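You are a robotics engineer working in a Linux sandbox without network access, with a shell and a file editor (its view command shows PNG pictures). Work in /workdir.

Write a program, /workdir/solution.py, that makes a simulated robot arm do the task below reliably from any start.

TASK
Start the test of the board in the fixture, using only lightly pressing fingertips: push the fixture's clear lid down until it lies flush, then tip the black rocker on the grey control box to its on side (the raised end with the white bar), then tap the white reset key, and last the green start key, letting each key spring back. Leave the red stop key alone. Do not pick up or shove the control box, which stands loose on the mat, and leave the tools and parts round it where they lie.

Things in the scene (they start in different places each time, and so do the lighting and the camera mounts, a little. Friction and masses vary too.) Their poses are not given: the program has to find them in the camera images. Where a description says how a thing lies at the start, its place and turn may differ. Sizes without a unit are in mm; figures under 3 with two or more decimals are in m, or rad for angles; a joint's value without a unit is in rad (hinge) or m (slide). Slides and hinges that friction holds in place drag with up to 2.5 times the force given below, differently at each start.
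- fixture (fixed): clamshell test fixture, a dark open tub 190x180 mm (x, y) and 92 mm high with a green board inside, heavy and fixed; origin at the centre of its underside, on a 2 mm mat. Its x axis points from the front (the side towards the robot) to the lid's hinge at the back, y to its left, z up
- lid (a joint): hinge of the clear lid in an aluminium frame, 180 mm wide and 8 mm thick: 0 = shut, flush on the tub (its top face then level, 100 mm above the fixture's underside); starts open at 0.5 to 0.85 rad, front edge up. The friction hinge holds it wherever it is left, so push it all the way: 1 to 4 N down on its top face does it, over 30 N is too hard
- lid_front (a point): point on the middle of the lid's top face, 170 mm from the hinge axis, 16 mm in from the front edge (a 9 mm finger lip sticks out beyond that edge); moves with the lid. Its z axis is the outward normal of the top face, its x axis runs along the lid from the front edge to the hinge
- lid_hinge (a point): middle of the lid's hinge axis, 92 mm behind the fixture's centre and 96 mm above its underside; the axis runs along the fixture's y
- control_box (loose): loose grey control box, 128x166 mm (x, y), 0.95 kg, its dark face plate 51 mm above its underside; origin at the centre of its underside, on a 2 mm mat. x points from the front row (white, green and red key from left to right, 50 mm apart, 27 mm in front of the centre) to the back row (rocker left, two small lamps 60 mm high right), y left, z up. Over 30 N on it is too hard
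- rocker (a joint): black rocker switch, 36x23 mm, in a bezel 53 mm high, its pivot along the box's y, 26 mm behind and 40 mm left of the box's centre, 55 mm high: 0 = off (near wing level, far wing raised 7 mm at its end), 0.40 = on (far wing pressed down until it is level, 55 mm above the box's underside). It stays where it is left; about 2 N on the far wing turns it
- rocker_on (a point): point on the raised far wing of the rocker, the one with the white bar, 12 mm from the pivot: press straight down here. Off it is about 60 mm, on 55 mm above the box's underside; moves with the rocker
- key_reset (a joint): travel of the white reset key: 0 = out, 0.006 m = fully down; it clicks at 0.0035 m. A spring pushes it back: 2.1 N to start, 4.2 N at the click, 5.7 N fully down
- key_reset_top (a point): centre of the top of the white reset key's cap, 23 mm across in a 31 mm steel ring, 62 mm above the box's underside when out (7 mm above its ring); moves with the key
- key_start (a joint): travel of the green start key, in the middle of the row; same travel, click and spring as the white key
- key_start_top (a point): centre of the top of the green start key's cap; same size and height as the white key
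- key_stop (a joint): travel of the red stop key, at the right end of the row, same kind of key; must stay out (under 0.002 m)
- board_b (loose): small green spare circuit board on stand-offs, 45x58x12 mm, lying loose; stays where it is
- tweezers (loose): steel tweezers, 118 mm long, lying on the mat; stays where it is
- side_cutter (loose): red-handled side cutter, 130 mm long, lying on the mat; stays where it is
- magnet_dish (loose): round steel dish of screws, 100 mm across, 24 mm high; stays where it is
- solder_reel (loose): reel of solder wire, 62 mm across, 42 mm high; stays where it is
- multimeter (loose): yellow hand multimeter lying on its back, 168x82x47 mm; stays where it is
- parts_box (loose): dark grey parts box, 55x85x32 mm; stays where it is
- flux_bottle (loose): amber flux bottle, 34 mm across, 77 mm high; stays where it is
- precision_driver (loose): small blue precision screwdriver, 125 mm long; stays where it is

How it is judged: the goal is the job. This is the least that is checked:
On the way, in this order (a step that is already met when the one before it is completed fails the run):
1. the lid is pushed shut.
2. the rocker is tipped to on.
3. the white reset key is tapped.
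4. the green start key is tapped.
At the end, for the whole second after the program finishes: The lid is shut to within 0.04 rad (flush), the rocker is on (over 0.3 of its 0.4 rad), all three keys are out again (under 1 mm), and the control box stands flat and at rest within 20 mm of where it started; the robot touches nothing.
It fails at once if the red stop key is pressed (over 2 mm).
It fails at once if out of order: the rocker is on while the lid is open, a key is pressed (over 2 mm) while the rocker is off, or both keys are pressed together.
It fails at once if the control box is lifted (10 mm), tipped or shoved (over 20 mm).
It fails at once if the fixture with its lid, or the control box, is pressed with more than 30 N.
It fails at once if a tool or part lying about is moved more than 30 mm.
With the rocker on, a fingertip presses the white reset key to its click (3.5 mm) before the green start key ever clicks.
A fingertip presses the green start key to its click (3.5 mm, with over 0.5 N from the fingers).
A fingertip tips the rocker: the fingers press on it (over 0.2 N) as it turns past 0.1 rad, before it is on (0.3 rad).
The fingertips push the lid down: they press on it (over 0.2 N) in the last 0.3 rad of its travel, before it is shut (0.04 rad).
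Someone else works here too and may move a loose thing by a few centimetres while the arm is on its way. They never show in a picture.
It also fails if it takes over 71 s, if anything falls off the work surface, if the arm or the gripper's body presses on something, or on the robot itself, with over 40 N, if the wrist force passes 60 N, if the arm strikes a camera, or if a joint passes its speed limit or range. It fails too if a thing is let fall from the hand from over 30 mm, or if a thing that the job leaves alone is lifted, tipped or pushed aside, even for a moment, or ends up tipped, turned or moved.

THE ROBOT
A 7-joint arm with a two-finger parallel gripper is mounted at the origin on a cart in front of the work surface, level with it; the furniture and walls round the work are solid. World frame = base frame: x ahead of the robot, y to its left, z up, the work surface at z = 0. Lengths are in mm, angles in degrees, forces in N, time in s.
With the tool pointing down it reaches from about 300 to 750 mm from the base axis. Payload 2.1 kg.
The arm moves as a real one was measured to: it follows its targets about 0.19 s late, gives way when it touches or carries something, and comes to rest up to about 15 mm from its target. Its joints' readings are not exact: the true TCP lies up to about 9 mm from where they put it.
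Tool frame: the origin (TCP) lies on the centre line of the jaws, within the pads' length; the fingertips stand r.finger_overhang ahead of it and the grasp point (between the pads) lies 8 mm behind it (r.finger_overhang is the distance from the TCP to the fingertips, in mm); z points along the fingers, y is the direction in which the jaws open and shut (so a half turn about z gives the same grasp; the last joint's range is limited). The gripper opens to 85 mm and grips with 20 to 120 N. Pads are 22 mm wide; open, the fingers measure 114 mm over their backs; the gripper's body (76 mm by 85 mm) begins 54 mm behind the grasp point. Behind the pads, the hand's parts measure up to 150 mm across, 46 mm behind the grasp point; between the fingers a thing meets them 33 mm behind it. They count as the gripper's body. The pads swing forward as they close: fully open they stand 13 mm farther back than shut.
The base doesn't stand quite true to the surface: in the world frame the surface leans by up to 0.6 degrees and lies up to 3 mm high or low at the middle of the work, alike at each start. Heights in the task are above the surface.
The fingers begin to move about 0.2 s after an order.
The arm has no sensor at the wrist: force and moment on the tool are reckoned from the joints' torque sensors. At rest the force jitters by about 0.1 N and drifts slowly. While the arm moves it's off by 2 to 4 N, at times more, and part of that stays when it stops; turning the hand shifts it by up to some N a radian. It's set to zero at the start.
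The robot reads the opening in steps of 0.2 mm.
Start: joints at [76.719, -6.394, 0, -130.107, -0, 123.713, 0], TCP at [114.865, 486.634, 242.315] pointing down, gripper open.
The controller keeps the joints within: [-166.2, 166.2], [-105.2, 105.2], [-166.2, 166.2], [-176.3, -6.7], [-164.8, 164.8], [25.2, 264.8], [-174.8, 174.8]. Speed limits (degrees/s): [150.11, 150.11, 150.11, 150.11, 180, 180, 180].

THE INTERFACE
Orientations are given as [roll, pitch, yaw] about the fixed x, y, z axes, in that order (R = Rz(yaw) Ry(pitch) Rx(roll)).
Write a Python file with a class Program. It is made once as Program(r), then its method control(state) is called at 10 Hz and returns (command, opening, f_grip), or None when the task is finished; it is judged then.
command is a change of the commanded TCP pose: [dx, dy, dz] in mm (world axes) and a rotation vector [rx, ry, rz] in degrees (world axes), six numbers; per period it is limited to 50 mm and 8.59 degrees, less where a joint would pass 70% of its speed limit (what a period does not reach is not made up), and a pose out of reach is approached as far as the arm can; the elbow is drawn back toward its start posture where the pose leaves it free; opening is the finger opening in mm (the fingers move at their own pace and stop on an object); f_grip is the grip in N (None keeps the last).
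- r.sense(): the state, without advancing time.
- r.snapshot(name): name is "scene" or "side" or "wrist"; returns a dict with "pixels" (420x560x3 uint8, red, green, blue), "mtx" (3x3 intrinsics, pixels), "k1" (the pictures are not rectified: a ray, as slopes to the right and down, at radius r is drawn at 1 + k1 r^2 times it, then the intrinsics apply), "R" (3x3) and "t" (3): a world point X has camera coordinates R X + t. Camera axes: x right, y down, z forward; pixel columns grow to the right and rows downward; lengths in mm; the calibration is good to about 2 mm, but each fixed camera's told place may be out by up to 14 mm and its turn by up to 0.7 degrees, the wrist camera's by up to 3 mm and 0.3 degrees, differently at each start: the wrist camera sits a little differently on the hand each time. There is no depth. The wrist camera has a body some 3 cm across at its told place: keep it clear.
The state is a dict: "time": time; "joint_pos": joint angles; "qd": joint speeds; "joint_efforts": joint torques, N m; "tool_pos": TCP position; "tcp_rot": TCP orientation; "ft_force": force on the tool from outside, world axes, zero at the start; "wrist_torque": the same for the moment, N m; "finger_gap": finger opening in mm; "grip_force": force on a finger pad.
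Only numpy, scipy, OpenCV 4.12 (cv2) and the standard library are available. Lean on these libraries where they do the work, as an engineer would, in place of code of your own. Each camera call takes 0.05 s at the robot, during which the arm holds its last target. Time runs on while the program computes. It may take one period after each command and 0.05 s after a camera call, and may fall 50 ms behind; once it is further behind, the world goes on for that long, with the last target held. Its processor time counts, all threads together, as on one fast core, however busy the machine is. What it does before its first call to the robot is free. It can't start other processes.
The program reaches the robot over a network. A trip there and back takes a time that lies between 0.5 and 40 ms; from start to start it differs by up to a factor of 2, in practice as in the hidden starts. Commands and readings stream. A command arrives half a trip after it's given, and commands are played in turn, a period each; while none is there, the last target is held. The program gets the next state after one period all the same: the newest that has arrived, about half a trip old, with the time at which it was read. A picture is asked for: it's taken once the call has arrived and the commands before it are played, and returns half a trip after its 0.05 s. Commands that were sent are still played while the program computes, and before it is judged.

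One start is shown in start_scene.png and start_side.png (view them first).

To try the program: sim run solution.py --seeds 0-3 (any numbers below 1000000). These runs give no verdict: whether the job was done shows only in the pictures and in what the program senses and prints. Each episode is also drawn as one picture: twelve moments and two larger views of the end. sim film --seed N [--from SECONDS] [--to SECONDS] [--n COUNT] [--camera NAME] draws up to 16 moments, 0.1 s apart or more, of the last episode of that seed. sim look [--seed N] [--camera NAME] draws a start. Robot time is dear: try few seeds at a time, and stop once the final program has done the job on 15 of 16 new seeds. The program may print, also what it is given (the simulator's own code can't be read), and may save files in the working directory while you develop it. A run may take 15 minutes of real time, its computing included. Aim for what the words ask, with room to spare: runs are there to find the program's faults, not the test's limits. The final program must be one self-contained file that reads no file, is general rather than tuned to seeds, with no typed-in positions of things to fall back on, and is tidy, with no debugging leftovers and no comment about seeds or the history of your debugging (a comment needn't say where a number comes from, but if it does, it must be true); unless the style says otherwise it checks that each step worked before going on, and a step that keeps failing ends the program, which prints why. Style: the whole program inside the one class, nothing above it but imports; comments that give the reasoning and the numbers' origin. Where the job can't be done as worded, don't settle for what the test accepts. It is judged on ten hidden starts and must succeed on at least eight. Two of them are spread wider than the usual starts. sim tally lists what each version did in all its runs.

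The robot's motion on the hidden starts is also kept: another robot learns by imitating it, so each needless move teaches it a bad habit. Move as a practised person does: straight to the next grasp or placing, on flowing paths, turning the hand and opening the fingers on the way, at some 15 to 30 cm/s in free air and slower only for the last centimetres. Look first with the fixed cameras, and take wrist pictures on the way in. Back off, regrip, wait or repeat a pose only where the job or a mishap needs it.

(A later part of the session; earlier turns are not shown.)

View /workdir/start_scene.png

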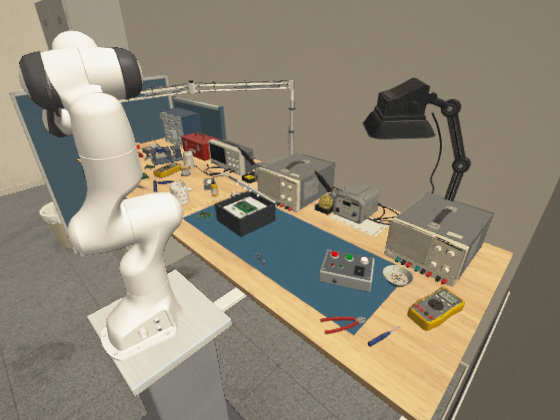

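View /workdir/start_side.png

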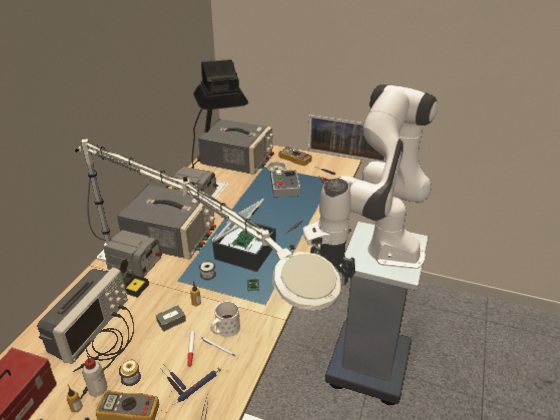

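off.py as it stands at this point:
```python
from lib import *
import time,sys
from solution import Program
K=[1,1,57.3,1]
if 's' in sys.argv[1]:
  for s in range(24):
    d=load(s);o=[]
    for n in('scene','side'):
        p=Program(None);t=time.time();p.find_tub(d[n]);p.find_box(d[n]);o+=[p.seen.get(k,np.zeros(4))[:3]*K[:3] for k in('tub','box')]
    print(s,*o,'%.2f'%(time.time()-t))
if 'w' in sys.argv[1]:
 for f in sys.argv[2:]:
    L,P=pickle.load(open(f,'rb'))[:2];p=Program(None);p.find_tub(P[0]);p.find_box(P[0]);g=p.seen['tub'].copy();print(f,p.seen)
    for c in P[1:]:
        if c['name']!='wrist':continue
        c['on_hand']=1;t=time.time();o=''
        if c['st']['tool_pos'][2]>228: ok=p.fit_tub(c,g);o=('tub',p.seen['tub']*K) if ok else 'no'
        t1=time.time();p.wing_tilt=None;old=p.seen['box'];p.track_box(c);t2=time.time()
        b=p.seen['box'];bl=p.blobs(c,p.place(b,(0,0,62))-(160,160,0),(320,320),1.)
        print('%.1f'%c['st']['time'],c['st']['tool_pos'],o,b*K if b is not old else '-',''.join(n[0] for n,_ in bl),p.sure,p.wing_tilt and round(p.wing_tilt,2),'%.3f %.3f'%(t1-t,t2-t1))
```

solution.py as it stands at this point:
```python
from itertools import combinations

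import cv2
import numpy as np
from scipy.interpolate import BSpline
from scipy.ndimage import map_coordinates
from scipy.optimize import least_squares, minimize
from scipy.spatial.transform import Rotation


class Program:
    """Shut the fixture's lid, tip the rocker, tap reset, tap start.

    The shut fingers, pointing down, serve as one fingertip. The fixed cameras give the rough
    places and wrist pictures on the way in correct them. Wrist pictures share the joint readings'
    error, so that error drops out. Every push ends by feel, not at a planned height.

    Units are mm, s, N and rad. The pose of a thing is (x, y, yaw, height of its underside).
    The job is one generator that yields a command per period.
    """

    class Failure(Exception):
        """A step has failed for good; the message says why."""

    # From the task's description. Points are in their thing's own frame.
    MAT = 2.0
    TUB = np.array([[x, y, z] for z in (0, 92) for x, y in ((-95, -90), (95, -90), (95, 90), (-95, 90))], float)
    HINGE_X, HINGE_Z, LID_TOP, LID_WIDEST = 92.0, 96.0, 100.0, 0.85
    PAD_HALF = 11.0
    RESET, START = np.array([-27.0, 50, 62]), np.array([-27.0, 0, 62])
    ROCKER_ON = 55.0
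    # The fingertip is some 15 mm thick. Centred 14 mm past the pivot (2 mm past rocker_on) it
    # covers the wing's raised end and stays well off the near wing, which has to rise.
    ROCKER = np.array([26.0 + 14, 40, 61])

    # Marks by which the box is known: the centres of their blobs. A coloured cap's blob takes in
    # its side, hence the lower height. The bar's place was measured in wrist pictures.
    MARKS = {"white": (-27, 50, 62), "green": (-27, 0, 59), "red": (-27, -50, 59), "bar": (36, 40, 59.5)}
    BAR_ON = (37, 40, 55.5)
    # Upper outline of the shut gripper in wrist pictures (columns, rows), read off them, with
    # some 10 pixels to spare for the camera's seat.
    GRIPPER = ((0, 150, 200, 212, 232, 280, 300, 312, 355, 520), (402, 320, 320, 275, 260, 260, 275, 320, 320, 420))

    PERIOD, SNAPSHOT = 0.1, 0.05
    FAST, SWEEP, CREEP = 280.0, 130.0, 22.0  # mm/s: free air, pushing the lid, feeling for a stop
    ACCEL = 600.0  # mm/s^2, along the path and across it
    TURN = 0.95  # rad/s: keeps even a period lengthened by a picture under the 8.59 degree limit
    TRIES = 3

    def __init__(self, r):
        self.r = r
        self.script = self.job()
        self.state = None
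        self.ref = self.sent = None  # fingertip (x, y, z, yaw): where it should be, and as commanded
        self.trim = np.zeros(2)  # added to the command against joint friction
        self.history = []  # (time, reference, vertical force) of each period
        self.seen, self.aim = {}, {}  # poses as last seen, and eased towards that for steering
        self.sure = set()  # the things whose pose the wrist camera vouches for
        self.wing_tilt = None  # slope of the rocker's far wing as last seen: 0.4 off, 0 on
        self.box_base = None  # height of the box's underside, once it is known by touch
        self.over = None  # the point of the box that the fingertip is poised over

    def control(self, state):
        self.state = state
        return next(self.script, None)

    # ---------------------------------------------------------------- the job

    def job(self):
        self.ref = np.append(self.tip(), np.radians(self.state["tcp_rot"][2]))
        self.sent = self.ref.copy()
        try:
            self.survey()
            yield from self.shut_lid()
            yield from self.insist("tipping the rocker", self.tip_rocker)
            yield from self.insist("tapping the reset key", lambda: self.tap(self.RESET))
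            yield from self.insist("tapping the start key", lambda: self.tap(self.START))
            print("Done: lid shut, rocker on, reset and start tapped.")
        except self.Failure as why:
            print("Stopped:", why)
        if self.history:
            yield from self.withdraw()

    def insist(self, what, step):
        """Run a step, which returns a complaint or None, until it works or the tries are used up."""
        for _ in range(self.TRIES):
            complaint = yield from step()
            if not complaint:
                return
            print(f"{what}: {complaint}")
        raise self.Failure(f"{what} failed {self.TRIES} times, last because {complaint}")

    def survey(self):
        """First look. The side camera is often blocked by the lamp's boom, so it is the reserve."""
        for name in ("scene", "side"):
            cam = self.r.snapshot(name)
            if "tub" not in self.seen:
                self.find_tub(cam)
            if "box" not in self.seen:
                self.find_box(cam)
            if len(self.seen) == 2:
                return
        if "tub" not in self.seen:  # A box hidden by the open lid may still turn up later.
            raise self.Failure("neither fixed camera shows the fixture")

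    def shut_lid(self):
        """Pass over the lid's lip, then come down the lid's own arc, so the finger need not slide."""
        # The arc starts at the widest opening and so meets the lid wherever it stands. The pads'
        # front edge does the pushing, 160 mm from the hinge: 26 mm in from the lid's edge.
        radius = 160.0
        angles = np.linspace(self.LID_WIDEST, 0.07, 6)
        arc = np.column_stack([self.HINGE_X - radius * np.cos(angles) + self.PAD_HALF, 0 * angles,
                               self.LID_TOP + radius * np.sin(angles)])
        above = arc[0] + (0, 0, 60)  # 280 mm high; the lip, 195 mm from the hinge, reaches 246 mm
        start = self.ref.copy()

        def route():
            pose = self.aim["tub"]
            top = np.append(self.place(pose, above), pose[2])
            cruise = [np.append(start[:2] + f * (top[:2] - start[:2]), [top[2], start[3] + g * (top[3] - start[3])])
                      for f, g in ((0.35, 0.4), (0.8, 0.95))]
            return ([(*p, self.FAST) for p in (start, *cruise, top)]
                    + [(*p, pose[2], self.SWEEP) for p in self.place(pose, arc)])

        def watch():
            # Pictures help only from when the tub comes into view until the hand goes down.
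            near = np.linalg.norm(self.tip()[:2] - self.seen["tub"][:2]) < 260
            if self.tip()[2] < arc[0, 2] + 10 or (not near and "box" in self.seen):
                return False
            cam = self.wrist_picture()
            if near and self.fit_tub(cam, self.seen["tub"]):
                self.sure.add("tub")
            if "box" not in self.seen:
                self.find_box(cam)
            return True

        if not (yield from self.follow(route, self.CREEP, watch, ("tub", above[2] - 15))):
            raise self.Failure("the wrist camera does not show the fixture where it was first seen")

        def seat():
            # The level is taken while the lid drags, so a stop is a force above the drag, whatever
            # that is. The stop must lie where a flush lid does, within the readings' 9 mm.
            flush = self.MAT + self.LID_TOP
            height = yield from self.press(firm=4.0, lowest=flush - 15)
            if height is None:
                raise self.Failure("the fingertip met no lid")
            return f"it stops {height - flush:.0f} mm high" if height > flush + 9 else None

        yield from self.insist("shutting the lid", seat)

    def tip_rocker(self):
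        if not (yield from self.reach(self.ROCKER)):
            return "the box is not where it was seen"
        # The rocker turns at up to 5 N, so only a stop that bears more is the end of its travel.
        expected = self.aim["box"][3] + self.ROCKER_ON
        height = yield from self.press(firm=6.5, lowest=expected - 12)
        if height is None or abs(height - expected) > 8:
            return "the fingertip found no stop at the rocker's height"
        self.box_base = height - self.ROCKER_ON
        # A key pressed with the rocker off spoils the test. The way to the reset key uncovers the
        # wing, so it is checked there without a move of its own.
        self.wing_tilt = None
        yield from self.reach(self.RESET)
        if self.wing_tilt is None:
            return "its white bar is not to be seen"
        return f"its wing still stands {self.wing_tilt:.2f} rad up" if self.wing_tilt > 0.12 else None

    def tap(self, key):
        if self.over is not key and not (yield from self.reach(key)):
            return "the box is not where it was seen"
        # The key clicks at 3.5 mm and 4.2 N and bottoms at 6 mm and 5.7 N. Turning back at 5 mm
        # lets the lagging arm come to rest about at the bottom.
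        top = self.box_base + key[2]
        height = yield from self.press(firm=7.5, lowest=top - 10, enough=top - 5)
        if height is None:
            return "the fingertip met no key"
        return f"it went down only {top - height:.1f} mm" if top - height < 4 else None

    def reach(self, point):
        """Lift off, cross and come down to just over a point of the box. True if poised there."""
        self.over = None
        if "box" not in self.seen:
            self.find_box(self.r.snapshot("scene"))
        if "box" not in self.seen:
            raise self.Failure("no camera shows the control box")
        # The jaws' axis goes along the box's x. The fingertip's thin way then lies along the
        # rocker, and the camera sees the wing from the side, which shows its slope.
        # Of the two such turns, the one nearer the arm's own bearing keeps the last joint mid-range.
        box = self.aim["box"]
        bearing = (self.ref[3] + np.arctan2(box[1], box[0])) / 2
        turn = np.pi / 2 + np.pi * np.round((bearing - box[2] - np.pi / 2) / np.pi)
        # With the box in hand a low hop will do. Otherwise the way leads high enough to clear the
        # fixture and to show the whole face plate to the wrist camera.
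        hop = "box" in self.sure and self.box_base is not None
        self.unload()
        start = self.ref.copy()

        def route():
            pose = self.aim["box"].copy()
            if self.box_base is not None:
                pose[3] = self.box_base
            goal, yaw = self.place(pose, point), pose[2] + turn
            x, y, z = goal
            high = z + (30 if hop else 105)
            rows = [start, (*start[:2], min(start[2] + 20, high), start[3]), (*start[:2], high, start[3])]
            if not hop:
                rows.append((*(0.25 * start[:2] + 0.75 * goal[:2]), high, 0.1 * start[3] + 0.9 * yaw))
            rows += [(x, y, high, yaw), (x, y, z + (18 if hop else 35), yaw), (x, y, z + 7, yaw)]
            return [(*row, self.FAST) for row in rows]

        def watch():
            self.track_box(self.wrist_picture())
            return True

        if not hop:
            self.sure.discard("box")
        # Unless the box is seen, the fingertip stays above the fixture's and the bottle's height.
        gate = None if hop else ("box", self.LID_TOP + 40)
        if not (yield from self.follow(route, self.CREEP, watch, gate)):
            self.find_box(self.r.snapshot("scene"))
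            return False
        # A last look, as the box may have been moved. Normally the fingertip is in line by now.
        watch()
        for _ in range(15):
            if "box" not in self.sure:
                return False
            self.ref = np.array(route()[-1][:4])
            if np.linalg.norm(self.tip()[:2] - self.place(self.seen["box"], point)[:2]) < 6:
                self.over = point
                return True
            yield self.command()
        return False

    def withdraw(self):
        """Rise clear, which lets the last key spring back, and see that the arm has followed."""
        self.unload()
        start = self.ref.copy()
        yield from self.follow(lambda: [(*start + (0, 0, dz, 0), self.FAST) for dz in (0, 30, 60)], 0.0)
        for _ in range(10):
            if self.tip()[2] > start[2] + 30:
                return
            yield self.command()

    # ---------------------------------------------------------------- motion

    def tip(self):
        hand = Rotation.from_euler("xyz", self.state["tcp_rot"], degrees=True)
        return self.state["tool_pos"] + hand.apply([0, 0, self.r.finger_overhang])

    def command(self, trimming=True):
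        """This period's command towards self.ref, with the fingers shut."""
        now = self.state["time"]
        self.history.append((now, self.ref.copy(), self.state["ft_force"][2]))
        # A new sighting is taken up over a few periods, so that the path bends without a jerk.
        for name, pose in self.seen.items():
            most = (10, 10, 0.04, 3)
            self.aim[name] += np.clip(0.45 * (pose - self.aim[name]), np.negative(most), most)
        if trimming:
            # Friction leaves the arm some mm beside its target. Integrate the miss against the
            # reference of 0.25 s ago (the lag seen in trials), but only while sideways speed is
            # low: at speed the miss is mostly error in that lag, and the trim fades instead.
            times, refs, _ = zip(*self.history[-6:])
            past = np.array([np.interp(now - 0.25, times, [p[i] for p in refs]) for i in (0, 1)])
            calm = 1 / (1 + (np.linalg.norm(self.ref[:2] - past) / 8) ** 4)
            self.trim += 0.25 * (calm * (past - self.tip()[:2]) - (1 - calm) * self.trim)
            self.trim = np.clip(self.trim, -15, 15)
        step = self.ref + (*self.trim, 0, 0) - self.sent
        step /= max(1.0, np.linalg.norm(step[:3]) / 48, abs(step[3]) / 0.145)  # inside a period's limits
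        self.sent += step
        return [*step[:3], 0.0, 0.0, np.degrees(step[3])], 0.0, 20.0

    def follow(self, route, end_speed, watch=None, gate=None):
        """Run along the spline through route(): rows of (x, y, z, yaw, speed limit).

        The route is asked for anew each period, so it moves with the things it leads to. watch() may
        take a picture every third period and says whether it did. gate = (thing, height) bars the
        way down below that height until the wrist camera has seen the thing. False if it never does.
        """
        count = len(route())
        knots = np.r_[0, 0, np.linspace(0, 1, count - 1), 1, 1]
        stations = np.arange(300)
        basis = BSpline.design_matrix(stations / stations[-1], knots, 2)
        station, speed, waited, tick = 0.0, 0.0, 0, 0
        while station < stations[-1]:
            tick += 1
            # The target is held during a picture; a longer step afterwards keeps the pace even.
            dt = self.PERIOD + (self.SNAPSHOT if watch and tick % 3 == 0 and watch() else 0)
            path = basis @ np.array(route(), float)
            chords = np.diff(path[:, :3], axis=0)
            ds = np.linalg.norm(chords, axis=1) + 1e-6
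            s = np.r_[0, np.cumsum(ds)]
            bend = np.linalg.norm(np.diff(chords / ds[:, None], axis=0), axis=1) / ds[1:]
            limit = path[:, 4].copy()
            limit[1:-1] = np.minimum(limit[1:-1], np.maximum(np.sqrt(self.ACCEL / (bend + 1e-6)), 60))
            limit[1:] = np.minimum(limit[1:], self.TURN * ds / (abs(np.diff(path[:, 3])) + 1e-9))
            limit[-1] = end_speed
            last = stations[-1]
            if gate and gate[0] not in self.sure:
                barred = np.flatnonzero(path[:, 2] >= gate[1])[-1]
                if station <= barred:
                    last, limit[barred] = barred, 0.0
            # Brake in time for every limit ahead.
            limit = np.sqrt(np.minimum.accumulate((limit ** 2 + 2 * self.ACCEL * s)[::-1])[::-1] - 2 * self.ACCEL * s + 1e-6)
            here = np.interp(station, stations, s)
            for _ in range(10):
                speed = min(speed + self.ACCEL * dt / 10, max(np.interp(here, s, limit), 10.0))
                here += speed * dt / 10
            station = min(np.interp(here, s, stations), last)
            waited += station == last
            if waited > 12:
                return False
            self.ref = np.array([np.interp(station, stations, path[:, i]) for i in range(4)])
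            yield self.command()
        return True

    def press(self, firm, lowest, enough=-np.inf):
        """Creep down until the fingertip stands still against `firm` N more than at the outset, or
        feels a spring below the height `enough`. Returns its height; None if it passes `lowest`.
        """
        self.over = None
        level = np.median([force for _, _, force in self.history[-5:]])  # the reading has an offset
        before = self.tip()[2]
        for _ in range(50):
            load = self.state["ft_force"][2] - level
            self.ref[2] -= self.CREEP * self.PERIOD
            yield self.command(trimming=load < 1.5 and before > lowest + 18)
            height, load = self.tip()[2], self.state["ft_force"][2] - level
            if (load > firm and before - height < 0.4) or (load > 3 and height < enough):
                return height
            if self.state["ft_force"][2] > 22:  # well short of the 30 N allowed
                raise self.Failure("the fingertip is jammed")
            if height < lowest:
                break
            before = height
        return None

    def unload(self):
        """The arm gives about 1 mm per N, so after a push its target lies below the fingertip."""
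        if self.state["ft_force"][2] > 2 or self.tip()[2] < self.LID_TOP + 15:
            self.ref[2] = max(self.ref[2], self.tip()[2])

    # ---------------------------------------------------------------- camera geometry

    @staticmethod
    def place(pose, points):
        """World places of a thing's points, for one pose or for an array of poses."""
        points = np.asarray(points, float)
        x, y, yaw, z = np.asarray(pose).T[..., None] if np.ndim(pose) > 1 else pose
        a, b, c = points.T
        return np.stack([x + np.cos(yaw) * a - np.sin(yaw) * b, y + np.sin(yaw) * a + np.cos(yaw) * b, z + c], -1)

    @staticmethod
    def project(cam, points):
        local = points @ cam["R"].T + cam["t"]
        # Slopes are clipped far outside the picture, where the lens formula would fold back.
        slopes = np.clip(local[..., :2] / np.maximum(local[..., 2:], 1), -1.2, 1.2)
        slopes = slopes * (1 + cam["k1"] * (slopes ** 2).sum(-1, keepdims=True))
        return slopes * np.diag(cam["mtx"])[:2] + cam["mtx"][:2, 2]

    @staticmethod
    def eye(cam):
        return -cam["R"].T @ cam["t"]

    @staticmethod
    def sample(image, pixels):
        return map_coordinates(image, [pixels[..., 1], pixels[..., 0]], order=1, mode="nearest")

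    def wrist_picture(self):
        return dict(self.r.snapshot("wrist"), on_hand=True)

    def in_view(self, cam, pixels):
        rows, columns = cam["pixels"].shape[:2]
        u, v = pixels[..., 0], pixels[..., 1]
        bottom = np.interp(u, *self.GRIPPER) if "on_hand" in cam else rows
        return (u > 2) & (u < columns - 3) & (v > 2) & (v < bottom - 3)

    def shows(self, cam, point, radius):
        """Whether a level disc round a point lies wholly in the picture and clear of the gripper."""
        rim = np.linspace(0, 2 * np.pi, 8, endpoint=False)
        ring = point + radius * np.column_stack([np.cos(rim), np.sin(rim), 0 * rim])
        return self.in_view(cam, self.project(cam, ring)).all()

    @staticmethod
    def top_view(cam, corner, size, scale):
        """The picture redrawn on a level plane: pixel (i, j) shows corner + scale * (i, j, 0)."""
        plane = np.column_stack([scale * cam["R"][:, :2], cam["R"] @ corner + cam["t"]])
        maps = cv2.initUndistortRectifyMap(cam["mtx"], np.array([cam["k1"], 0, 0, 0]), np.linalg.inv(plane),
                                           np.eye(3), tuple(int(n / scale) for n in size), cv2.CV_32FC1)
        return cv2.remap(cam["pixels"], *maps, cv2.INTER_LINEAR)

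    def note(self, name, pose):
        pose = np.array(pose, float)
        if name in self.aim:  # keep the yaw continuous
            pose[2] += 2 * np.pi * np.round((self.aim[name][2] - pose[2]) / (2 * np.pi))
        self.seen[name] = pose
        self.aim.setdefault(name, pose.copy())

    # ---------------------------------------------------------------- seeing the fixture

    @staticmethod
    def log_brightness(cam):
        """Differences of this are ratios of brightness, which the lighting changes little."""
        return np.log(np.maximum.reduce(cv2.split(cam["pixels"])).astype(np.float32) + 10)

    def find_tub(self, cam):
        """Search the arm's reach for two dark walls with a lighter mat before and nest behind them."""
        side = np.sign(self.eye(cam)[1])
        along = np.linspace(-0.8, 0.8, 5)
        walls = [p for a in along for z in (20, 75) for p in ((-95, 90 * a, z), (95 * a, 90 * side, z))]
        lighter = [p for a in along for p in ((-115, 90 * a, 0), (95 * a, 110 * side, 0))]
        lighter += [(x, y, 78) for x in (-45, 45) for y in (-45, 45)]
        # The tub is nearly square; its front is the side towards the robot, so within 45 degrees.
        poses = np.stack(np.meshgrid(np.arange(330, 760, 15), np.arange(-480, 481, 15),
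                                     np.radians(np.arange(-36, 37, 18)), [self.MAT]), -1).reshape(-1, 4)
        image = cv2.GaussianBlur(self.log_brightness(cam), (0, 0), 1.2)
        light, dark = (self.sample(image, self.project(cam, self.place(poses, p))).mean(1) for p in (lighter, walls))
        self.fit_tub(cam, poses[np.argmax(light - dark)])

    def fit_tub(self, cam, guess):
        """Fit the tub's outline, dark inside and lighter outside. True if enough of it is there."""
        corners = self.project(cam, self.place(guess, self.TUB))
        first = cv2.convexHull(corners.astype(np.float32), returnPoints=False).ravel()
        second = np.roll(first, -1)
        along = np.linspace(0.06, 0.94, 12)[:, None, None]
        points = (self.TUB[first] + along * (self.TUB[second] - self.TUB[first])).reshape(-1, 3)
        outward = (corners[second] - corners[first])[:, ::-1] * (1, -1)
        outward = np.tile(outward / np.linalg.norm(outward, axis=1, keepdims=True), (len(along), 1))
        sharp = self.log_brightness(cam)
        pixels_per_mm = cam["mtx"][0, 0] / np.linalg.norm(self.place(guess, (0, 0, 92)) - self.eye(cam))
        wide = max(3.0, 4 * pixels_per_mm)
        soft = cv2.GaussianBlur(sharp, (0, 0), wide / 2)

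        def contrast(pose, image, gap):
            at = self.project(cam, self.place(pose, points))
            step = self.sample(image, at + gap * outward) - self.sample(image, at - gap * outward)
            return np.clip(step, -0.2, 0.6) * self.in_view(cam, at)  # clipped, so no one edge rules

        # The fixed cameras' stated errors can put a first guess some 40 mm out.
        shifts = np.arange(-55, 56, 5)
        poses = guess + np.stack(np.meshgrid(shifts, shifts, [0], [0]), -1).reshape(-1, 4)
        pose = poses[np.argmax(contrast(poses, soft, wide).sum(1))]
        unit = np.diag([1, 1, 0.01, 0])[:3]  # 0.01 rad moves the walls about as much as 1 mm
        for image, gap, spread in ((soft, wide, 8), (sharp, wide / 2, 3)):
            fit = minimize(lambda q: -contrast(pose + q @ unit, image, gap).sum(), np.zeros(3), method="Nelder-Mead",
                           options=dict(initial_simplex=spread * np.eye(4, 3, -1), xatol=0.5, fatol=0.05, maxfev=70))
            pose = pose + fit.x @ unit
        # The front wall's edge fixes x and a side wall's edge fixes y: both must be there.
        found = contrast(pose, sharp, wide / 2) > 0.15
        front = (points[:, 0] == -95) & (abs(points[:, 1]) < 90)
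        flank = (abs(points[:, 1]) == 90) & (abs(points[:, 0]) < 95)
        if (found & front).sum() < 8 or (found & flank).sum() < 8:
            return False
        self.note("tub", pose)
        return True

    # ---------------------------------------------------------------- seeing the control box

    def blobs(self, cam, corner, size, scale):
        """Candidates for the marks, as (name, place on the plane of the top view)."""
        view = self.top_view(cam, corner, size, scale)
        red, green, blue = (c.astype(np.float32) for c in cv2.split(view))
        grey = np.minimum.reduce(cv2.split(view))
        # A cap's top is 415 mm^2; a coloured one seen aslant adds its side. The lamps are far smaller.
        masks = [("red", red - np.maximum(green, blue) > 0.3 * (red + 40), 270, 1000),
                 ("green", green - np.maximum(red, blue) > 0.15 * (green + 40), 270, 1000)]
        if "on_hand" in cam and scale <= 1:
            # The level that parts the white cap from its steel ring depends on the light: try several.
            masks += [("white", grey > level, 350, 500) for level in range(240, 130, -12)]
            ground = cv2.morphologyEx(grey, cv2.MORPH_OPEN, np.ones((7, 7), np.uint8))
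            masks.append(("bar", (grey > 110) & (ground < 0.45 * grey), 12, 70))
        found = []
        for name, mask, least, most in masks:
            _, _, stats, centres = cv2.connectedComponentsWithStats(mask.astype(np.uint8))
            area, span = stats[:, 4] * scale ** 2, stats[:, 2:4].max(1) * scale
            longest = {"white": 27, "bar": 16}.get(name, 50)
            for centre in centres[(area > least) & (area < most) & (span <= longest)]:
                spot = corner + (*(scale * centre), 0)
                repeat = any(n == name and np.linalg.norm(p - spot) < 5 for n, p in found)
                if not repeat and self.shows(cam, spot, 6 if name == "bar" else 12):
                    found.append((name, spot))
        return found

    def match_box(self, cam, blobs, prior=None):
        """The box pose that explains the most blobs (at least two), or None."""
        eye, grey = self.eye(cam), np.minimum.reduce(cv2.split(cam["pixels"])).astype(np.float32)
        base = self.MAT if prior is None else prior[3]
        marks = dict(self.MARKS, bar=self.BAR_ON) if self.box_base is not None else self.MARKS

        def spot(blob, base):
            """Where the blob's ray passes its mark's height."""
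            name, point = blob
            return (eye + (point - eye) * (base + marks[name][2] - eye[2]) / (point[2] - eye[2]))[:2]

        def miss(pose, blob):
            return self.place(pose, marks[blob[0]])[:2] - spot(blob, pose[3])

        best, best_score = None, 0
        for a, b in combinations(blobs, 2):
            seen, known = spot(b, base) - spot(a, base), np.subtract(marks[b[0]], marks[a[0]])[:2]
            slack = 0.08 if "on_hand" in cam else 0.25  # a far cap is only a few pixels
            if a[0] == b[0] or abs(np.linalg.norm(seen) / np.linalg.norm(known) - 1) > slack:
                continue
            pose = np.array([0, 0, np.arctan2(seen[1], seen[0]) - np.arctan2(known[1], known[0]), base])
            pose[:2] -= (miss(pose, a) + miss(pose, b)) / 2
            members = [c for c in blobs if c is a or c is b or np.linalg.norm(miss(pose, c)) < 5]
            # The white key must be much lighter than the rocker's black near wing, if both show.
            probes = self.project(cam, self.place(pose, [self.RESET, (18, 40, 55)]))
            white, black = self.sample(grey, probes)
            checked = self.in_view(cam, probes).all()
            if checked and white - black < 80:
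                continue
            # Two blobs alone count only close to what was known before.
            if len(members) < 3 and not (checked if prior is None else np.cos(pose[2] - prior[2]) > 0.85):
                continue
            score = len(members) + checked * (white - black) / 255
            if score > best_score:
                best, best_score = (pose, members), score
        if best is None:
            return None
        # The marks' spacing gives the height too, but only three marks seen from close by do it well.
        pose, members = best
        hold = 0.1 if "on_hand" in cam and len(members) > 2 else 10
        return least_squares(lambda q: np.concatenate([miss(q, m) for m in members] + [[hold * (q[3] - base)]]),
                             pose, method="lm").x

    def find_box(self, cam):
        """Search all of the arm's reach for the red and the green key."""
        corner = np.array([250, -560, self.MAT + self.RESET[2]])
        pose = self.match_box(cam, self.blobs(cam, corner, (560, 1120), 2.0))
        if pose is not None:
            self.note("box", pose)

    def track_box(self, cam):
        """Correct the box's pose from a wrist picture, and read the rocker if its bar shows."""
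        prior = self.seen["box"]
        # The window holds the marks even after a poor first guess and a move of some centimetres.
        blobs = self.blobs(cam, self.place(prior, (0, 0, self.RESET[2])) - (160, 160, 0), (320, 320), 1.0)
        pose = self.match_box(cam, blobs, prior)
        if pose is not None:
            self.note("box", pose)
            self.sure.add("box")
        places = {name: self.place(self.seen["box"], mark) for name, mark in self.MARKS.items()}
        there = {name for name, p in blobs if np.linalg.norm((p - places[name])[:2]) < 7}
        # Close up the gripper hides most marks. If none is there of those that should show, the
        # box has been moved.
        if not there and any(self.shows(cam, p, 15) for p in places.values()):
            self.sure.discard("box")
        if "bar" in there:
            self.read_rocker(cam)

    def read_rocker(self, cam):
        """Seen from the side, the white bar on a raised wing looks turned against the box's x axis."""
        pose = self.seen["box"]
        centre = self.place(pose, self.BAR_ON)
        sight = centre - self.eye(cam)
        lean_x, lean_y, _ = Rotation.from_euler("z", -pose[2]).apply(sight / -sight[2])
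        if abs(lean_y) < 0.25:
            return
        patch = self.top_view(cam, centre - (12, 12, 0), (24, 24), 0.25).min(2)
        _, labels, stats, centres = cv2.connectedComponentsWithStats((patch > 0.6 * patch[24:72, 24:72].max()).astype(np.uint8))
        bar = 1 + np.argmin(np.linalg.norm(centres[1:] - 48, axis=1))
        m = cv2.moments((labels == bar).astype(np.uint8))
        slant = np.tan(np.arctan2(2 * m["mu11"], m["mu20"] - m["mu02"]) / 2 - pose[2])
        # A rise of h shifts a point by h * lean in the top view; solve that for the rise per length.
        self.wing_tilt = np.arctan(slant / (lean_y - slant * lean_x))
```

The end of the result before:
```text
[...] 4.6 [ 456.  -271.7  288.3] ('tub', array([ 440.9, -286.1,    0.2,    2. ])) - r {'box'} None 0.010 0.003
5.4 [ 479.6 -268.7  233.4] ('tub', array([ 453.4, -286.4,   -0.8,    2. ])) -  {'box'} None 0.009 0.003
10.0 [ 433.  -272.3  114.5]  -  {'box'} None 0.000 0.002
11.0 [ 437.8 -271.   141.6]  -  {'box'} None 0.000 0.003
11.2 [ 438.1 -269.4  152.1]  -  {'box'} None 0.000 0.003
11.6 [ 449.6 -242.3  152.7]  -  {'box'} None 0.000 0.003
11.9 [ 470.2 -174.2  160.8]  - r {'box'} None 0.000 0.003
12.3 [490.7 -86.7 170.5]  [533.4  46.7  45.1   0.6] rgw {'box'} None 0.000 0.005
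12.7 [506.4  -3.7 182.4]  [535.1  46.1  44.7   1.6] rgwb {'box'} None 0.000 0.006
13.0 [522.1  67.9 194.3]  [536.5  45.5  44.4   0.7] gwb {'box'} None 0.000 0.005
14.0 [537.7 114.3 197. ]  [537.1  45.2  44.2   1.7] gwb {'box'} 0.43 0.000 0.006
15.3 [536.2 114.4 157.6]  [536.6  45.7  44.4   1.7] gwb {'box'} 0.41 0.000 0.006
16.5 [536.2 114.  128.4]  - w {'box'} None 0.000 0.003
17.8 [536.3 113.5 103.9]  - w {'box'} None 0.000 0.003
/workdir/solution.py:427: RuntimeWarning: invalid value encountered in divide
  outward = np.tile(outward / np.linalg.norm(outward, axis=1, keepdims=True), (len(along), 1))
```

```bash
cd /workdir; python3 - <<'E'
s=open('solution.py').read()
s=s.replace('''    def log_brightness(cam):
        """Differences of this are ratios of brightness, which the lighting changes little."""
        return np.log(np.maximum.reduce(cv2.split(cam["pixels"])).astype(np.float32) + 10)''','''    def log_blue(cam):
        """In blue, mat and bench look alike and only the tub is dark. Differences of the logarithm
        are ratios, which the lighting changes little.
        """
        return np.log(cam["pixels"][..., 2].astype(np.float32) + 10)''').replace('log_brightness','log_blue')
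s=s.replace('''        corners = self.project(cam, self.place(guess, self.TUB))
''','''        corners = self.project(cam, self.place(guess, self.TUB))
        if self.in_view(cam, corners).sum() < 3:
            return False
''')
open('solution.py','w').write(s)
E
cat > tail.py <<'E'

import pickle, hashlib
_P=Program
class _R:
    def __init__(s,r,o): s.r=r;s.o=o;s.finger_overhang=r.finger_overhang
    def snapshot(s,n):
        c=s.r.snapshot(n);s.o.pics.append(dict(c,name=n,st=s.o.state,tag=s.o.tag));return c
class Program(_P):
    def __init__(s,r):
        s.pics=[];s.log=[];s.tag='';_P.__init__(s,_R(r,s));np.set_printoptions(precision=1,suppress=True)
    def press(s,**k):
        s.tag='press';t=s.state['time'];n=len(s.log)
        h=yield from _P.press(s,**k)
        e=''
        if 'box' in s.sure:
            b=s.seen['box'];e=Rotation.from_euler('z',-b[2]).apply(s.tip()-b[[0,1,3]])
        else:
            b=s.seen['tub'];e=Rotation.from_euler('z',-b[2]).apply(s.tip()-b[[0,1,3]])
        print('press %.1f-%.1f h=%s F=%.1f'%(t,s.state['time'],h and round(h,1),s.state['ft_force'][2]),e,'box',s.seen.get('box',np.zeros(4))*[1,1,57.3,1],'tilt',s.wing_tilt and round(s.wing_tilt,2));s.tag='move'
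        return h
    def control(s,st):
        c=_P.control(s,st)
        s.log.append(dict(st,cmd=s.sent[:3]+[0,0,11],yaw=np.degrees(s.sent[3]),tag=s.tag,seen={k:v.copy() for k,v in s.seen.items()}))
        if c is None:
            n='%d_%d'%tuple(abs(s.log[0]['seen']['tub'][:2]));print('log',n,'first',{k:(v*[1,1,57.3,1]) for k,v in s.log[0]['seen'].items()},'tub',s.seen['tub']*[1,1,57.3,1])
            pickle.dump((s.log,s.pics),open('/workdir/data/r_%s.pkl'%n,'wb'))
        return c
E
OMP_NUM_THREADS=1 python3 off.py sw data/ex_547.pkl data/ex_479.pkl | grep -v 'no -\| - ' ; python3 off.py w data/ex_547.pkl data/ex_479.pkl | grep "('tub" | cut -c1-80;  cat solution.py tail.py > dbg.py; sim run dbg.py --seeds 0-1
```

```text
0 [546.9 177.2  10.2] [ 494.  -110.4 -250.6] [512.8 193.5  10.1] [ 463.7  -75.  -249.4] 0.05
1 [ 479.2 -272.9   -2.3] [539.2  59.   44.5] [ 457.9 -287.1   -3.3] [0. 0. 0.] 0.05
2 [514.2 197.9   9.5] [ 483.6 -297.   -87.7] [532.1 201.5   8.9] [ 504.9 -278.1  -90.4] 0.05
3 [522.8 235.  -13.4] [ 446.7 -118.4  -22.9] [536.3 201.8 -12.7] [ 459.9 -164.6  -23.3] 0.05
4 [ 538.4 -170.6    4. ] [ 490.   239.3 -186.6] [ 535.6 -161.5    3.7] [ 493.5  249.1 -187.7] 0.05
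5 [ 542.4 -207.4  -13.9] [ 568.4  206.3 -112.5] [ 542.1 -204.7  -16.1] [ 578.   218.1 -113.6] 0.05
6 [ 580.9 -165.4   17.2] [ 488.4  124.1 -121.4] [ 567.3 -202.2   14.1] [0. 0. 0.] 0.04
7 [580.8 233.3  -7.6] [ 479.5 -237.2   11.1] [0. 0. 0.] [ 490.5 -227.4   12. ] 0.05
8 [ 560.7 -215.    13.2] [590.8 127.7 -39.2] [ 528.4 -249.6    9. ] [0. 0. 0.] 0.05
9 [ 588.7 -155.1    7.2] [ 561.2  181.7 -144.6] [ 583.7 -122.4    9.1] [ 549.3  203.3 -143.7] 0.05
10 [ 543.5 -170.4   -0.2] [533.5 279.1 -45.9] [ 517.8 -153.6    1.3] [507.1 286.5 -46.2] 0.05
11 [ 527.1 -251.3    6.8] [ 494.8  131.1 -220.2] [ 572.3 -259.1    5.9] [0. 0. 0.] 0.05
12 [ 531.2 -191.2   -5. ] [ 576.9  238.8 -222.2] [ 547.9 -192.9   -3.6] [ 596.8  250.4 -220.9] 0.05
13 [567.3 -75.  -25.1] [551.9 184.   25. ] [551.5 -96.6 -22.7] [535.9 177.3  22.9] 0.05
14 [ 563.7 -157.4    4.6] [ 558.3  250.7 -135.5] [ 575.9 -188.5    5.3] [ 570.3  220.6 -136.3] 0.05
15 [576.5 188.3   2.9] [ 585.3 -210.7 -189.8] [566.4 196.2   5.8] [ 575.5 -189.4 -191.2] 0.05
16 [546.5 174.6   3.4] [ 484.5 -269.6 -212.8] [572.5 148.    1.9] [ 511.4 -301.9 -213.9] 0.05
17 [528.3 231.7  -9.1] [ 472.5 -232.6   45.6] [527.7 188.8  -8.5] [ 469.4 -283.7   43.5] 0.05
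18 [ 570.5 -193.5   15.4] [ 513.   119.4 -166.6] [ 552.5 -162.5   15.6] [0. 0. 0.] 0.05
19 [564.3 190.6  -5.8] [ 440.3 -169.6 -156.4] [605.3 190.1  -5.6] [ 482.2 -171.8 -156. ] 0.05
20 [ 533.4 -241.9   -2.7] [514.5  61.5 -94.1] [ 543.  -266.9   -2.7] [525.4  44.1 -95.5] 0.05
21 [ 609.5 -198.7    4.9] [556.4 332.1 -58.9] [ 567.7 -198.     4.2] [515.3 313.  -59.3] 0.05
22 [508.4 166.   -1.7] [ 568.  -239.2   42.7] [513.4 178.2  -1.3] [ 572.5 -221.5   43.4] 0.05
23 [ 585.4 -225.8    5.5] [539.1  86.8 -16.7] [ 577.6 -219.8    5.7] [0. 0. 0.] 0.05
data/ex_547.pkl {'tub': array([546.9, 177.2,   0.2,   2. ]), 'box': array([ 494. , -110.4,   -4.4,    2. ])}
12.9 [470.7  -5.5 179.5]  [ 488.4 -120.5 -249.7    6.8] rgwb {'box'} None 0.000 0.006
13.2 [459.2 -51.2 188.7]  [ 487.4 -120.8 -249.5    6.2] rgwb {'box'} None 0.000 0.006
14.2 [450.6 -83.9 194.7]  [ 486.7 -121.  -249.4    5.6] rgwb {'box'} None 0.000 0.005
15.4 [440.1 -85.2 158.9]  [ 486.6 -120.1 -249.2    4.5] gwb {'box'} 0.44 0.000 0.006
16.7 [440.2 -85.3 129.2]  [ 486.4 -119.2 -249.2    4.5] gwb {'box'} 0.45 0.000 0.006
17.9 [440.2 -85.2 104.6]  [ 485.9 -118.5 -249.2    4.5] wb {'box'} 0.44 0.000 0.005
data/ex_479.pkl {'tub': array([ 479.2, -272.9,   -0. ,    2. ]), 'box': array([539.2,  59. ,   0.8,   2. ])}
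2.2 [302.7  89.1 265.5] no [536.2  51.7  45.   10.4] rgw {'box'} None 0.000 0.004
2.9 [ 383.6 -122.6  282. ] ('tub', array([ 477.5, -288.9,   -2.6,    2. ])) [529.5  39.3  44.   10.4] wb {'box'} None 0.011 0.005
3.3 [ 419.6 -201.2  286.2] ('tub', array([ 473.3, -288.1,   -2.6,    2. ])) [535.9  46.2  45.4  -5.1] rrgwb set() None 0.012 0.006
3.6 [ 445.5 -254.5  288.1] ('tub', array([ 470.9, -288.8,   -2.8,    2. ])) [533.2  44.9  45.2  -5.1] rrg {'box'} None 0.011 0.005
12.3 [490.7 -86.7 170.5]  [533.4  46.7  45.1   0.6] rgw {'box'} None 0.000 0.006
12.7 [506.4  -3.7 182.4]  [535.1  46.1  44.7   1.6] rgwb {'box'} None 0.000 0.006
13.0 [522.1  67.9 194.3]  [536.5  45.5  44.4   0.7] gwb {'box'} None 0.000 0.006
14.0 [537.7 114.3 197. ]  [537.1  45.2  44.2   1.7] gwb {'box'} 0.43 0.000 0.006
15.3 [536.2 114.4 157.6]  [536.6  45.7  44.4   1.7] gwb {'box'} 0.41 0.000 0.006
2.2 [337.2 326.3 260.8] ('tub', array([548.6, 160. ,  12. ,   2. ])) -  set() No
2.5 [391.6 280.1 272.5] ('tub', array([546.8, 159. ,  10.2,   2. ])) -  set() No
2.9 [447.8 236.4 278.7] ('tub', array([545.1, 158.6,   9.7,   2. ])) -  set() No
3.2 [490.3 203.9 283.3] ('tub', array([542.4, 158. ,  10.3,   2. ])) -  set() No
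3.6 [518.6 183.2 286.1] ('tub', array([540.6, 157. ,  10.8,   2. ])) -  set() No
4.5 [527.9 178.2 286.8] ('tub', array([539.2, 156.7,  11. ,   2. ])) -  set() No
5.4 [546.8 175.9 233. ] ('tub', array([542.9, 154.6,   7.7,   2. ])) -  set() No
2.9 [ 383.6 -122.6  282. ] ('tub', array([ 477.5, -288.9,   -2.6,    2. ])) [529
3.3 [ 419.6 -201.2  286.2] ('tub', array([ 473.3, -288.1,   -2.6,    2. ])) [535
3.6 [ 445.5 -254.5  288.1] ('tub', array([ 470.9, -288.8,   -2.8,    2. ])) [533
4.6 [ 456.  -271.7  288.3] ('tub', array([ 469. , -288.8,   -2.5,    2. ])) - r 
5.4 [ 479.6 -268.7  233.4] ('tub', array([ 468.7, -288.2,   -2.6,    2. ])) -  {
seed 0: ran (14.91 s)
  peaks (forces smoothed over 0.04 s; joint_speed as a share of its limit): {'wrist_N': 14.17, 'joint_speed': 0.24}
  printed:
    press 3.7-4.8 h=101.2 F=9.4 [-59.3  -0.6  99.2] box [ 494.  -110.4 -250.6    2. ] tilt None
    press 7.0-8.2 h=58.7 F=11.5 [41.8 40.9 54.2] box [ 486.1 -119.8 -249.3    4.5] tilt 0.42
    press 9.4-10.6 h=60.1 F=10.1 [-25.8  52.9  55.6] box [ 484.5 -119.1 -249.2    4.5] tilt -0.01
    press 11.8-12.9 h=60.2 F=6.0 [-24.9   0.6  55.7] box [ 484.4 -120.  -249.3    4.5] tilt -0.0
    Done: lid shut, rocker on, reset and start tapped.
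    log 546_177 first {'tub': array([546.9, 177.2,  10.2,   2. ]), 'box': array([ 494. , -110.4, -250.6,    2. ])} tub [538.7 155.9  11.    2. ]
seed 1: ran (16.62 s)
  peaks (forces smoothed over 0.04 s; joint_speed as a share of its limit): {'wrist_N': 13.78, 'joint_speed': 0.4}
  printed:
    press 4.8-5.7 h=103.9 F=11.0 [-60.1   0.9 101.9] box [539.2  59.   44.5   2. ] tilt None
    press 8.6-9.8 h=57.1 F=13.2 [42.3 39.1 55.1] box [536.3  46.   44.3   1.9] tilt 0.43
    press 11.1-12.3 h=58.9 F=6.5 [-33.1  52.4  57. ] box [534.8  47.3  43.9   1.9] tilt -0.01
    press 13.5-14.6 h=58.8 F=10.2 [-30.   -1.8  56.9] box [533.7  47.4  44.2   1.9] tilt 0.01
    Done: lid shut, rocker on, reset and start tapped.
    log 479_272 first {'tub': array([ 479.2, -272.9,   -2.3,    2. ]), 'box': array([539.2,  59. ,  44.5,   2. ])} tub [ 468.4 -289.    -2.9    2. ]
seed 0 drawn, picture: /workdir/pics/film_28_0.png
seed 1 drawn, picture: /workdir/pics/film_28_1.png
2 run
```

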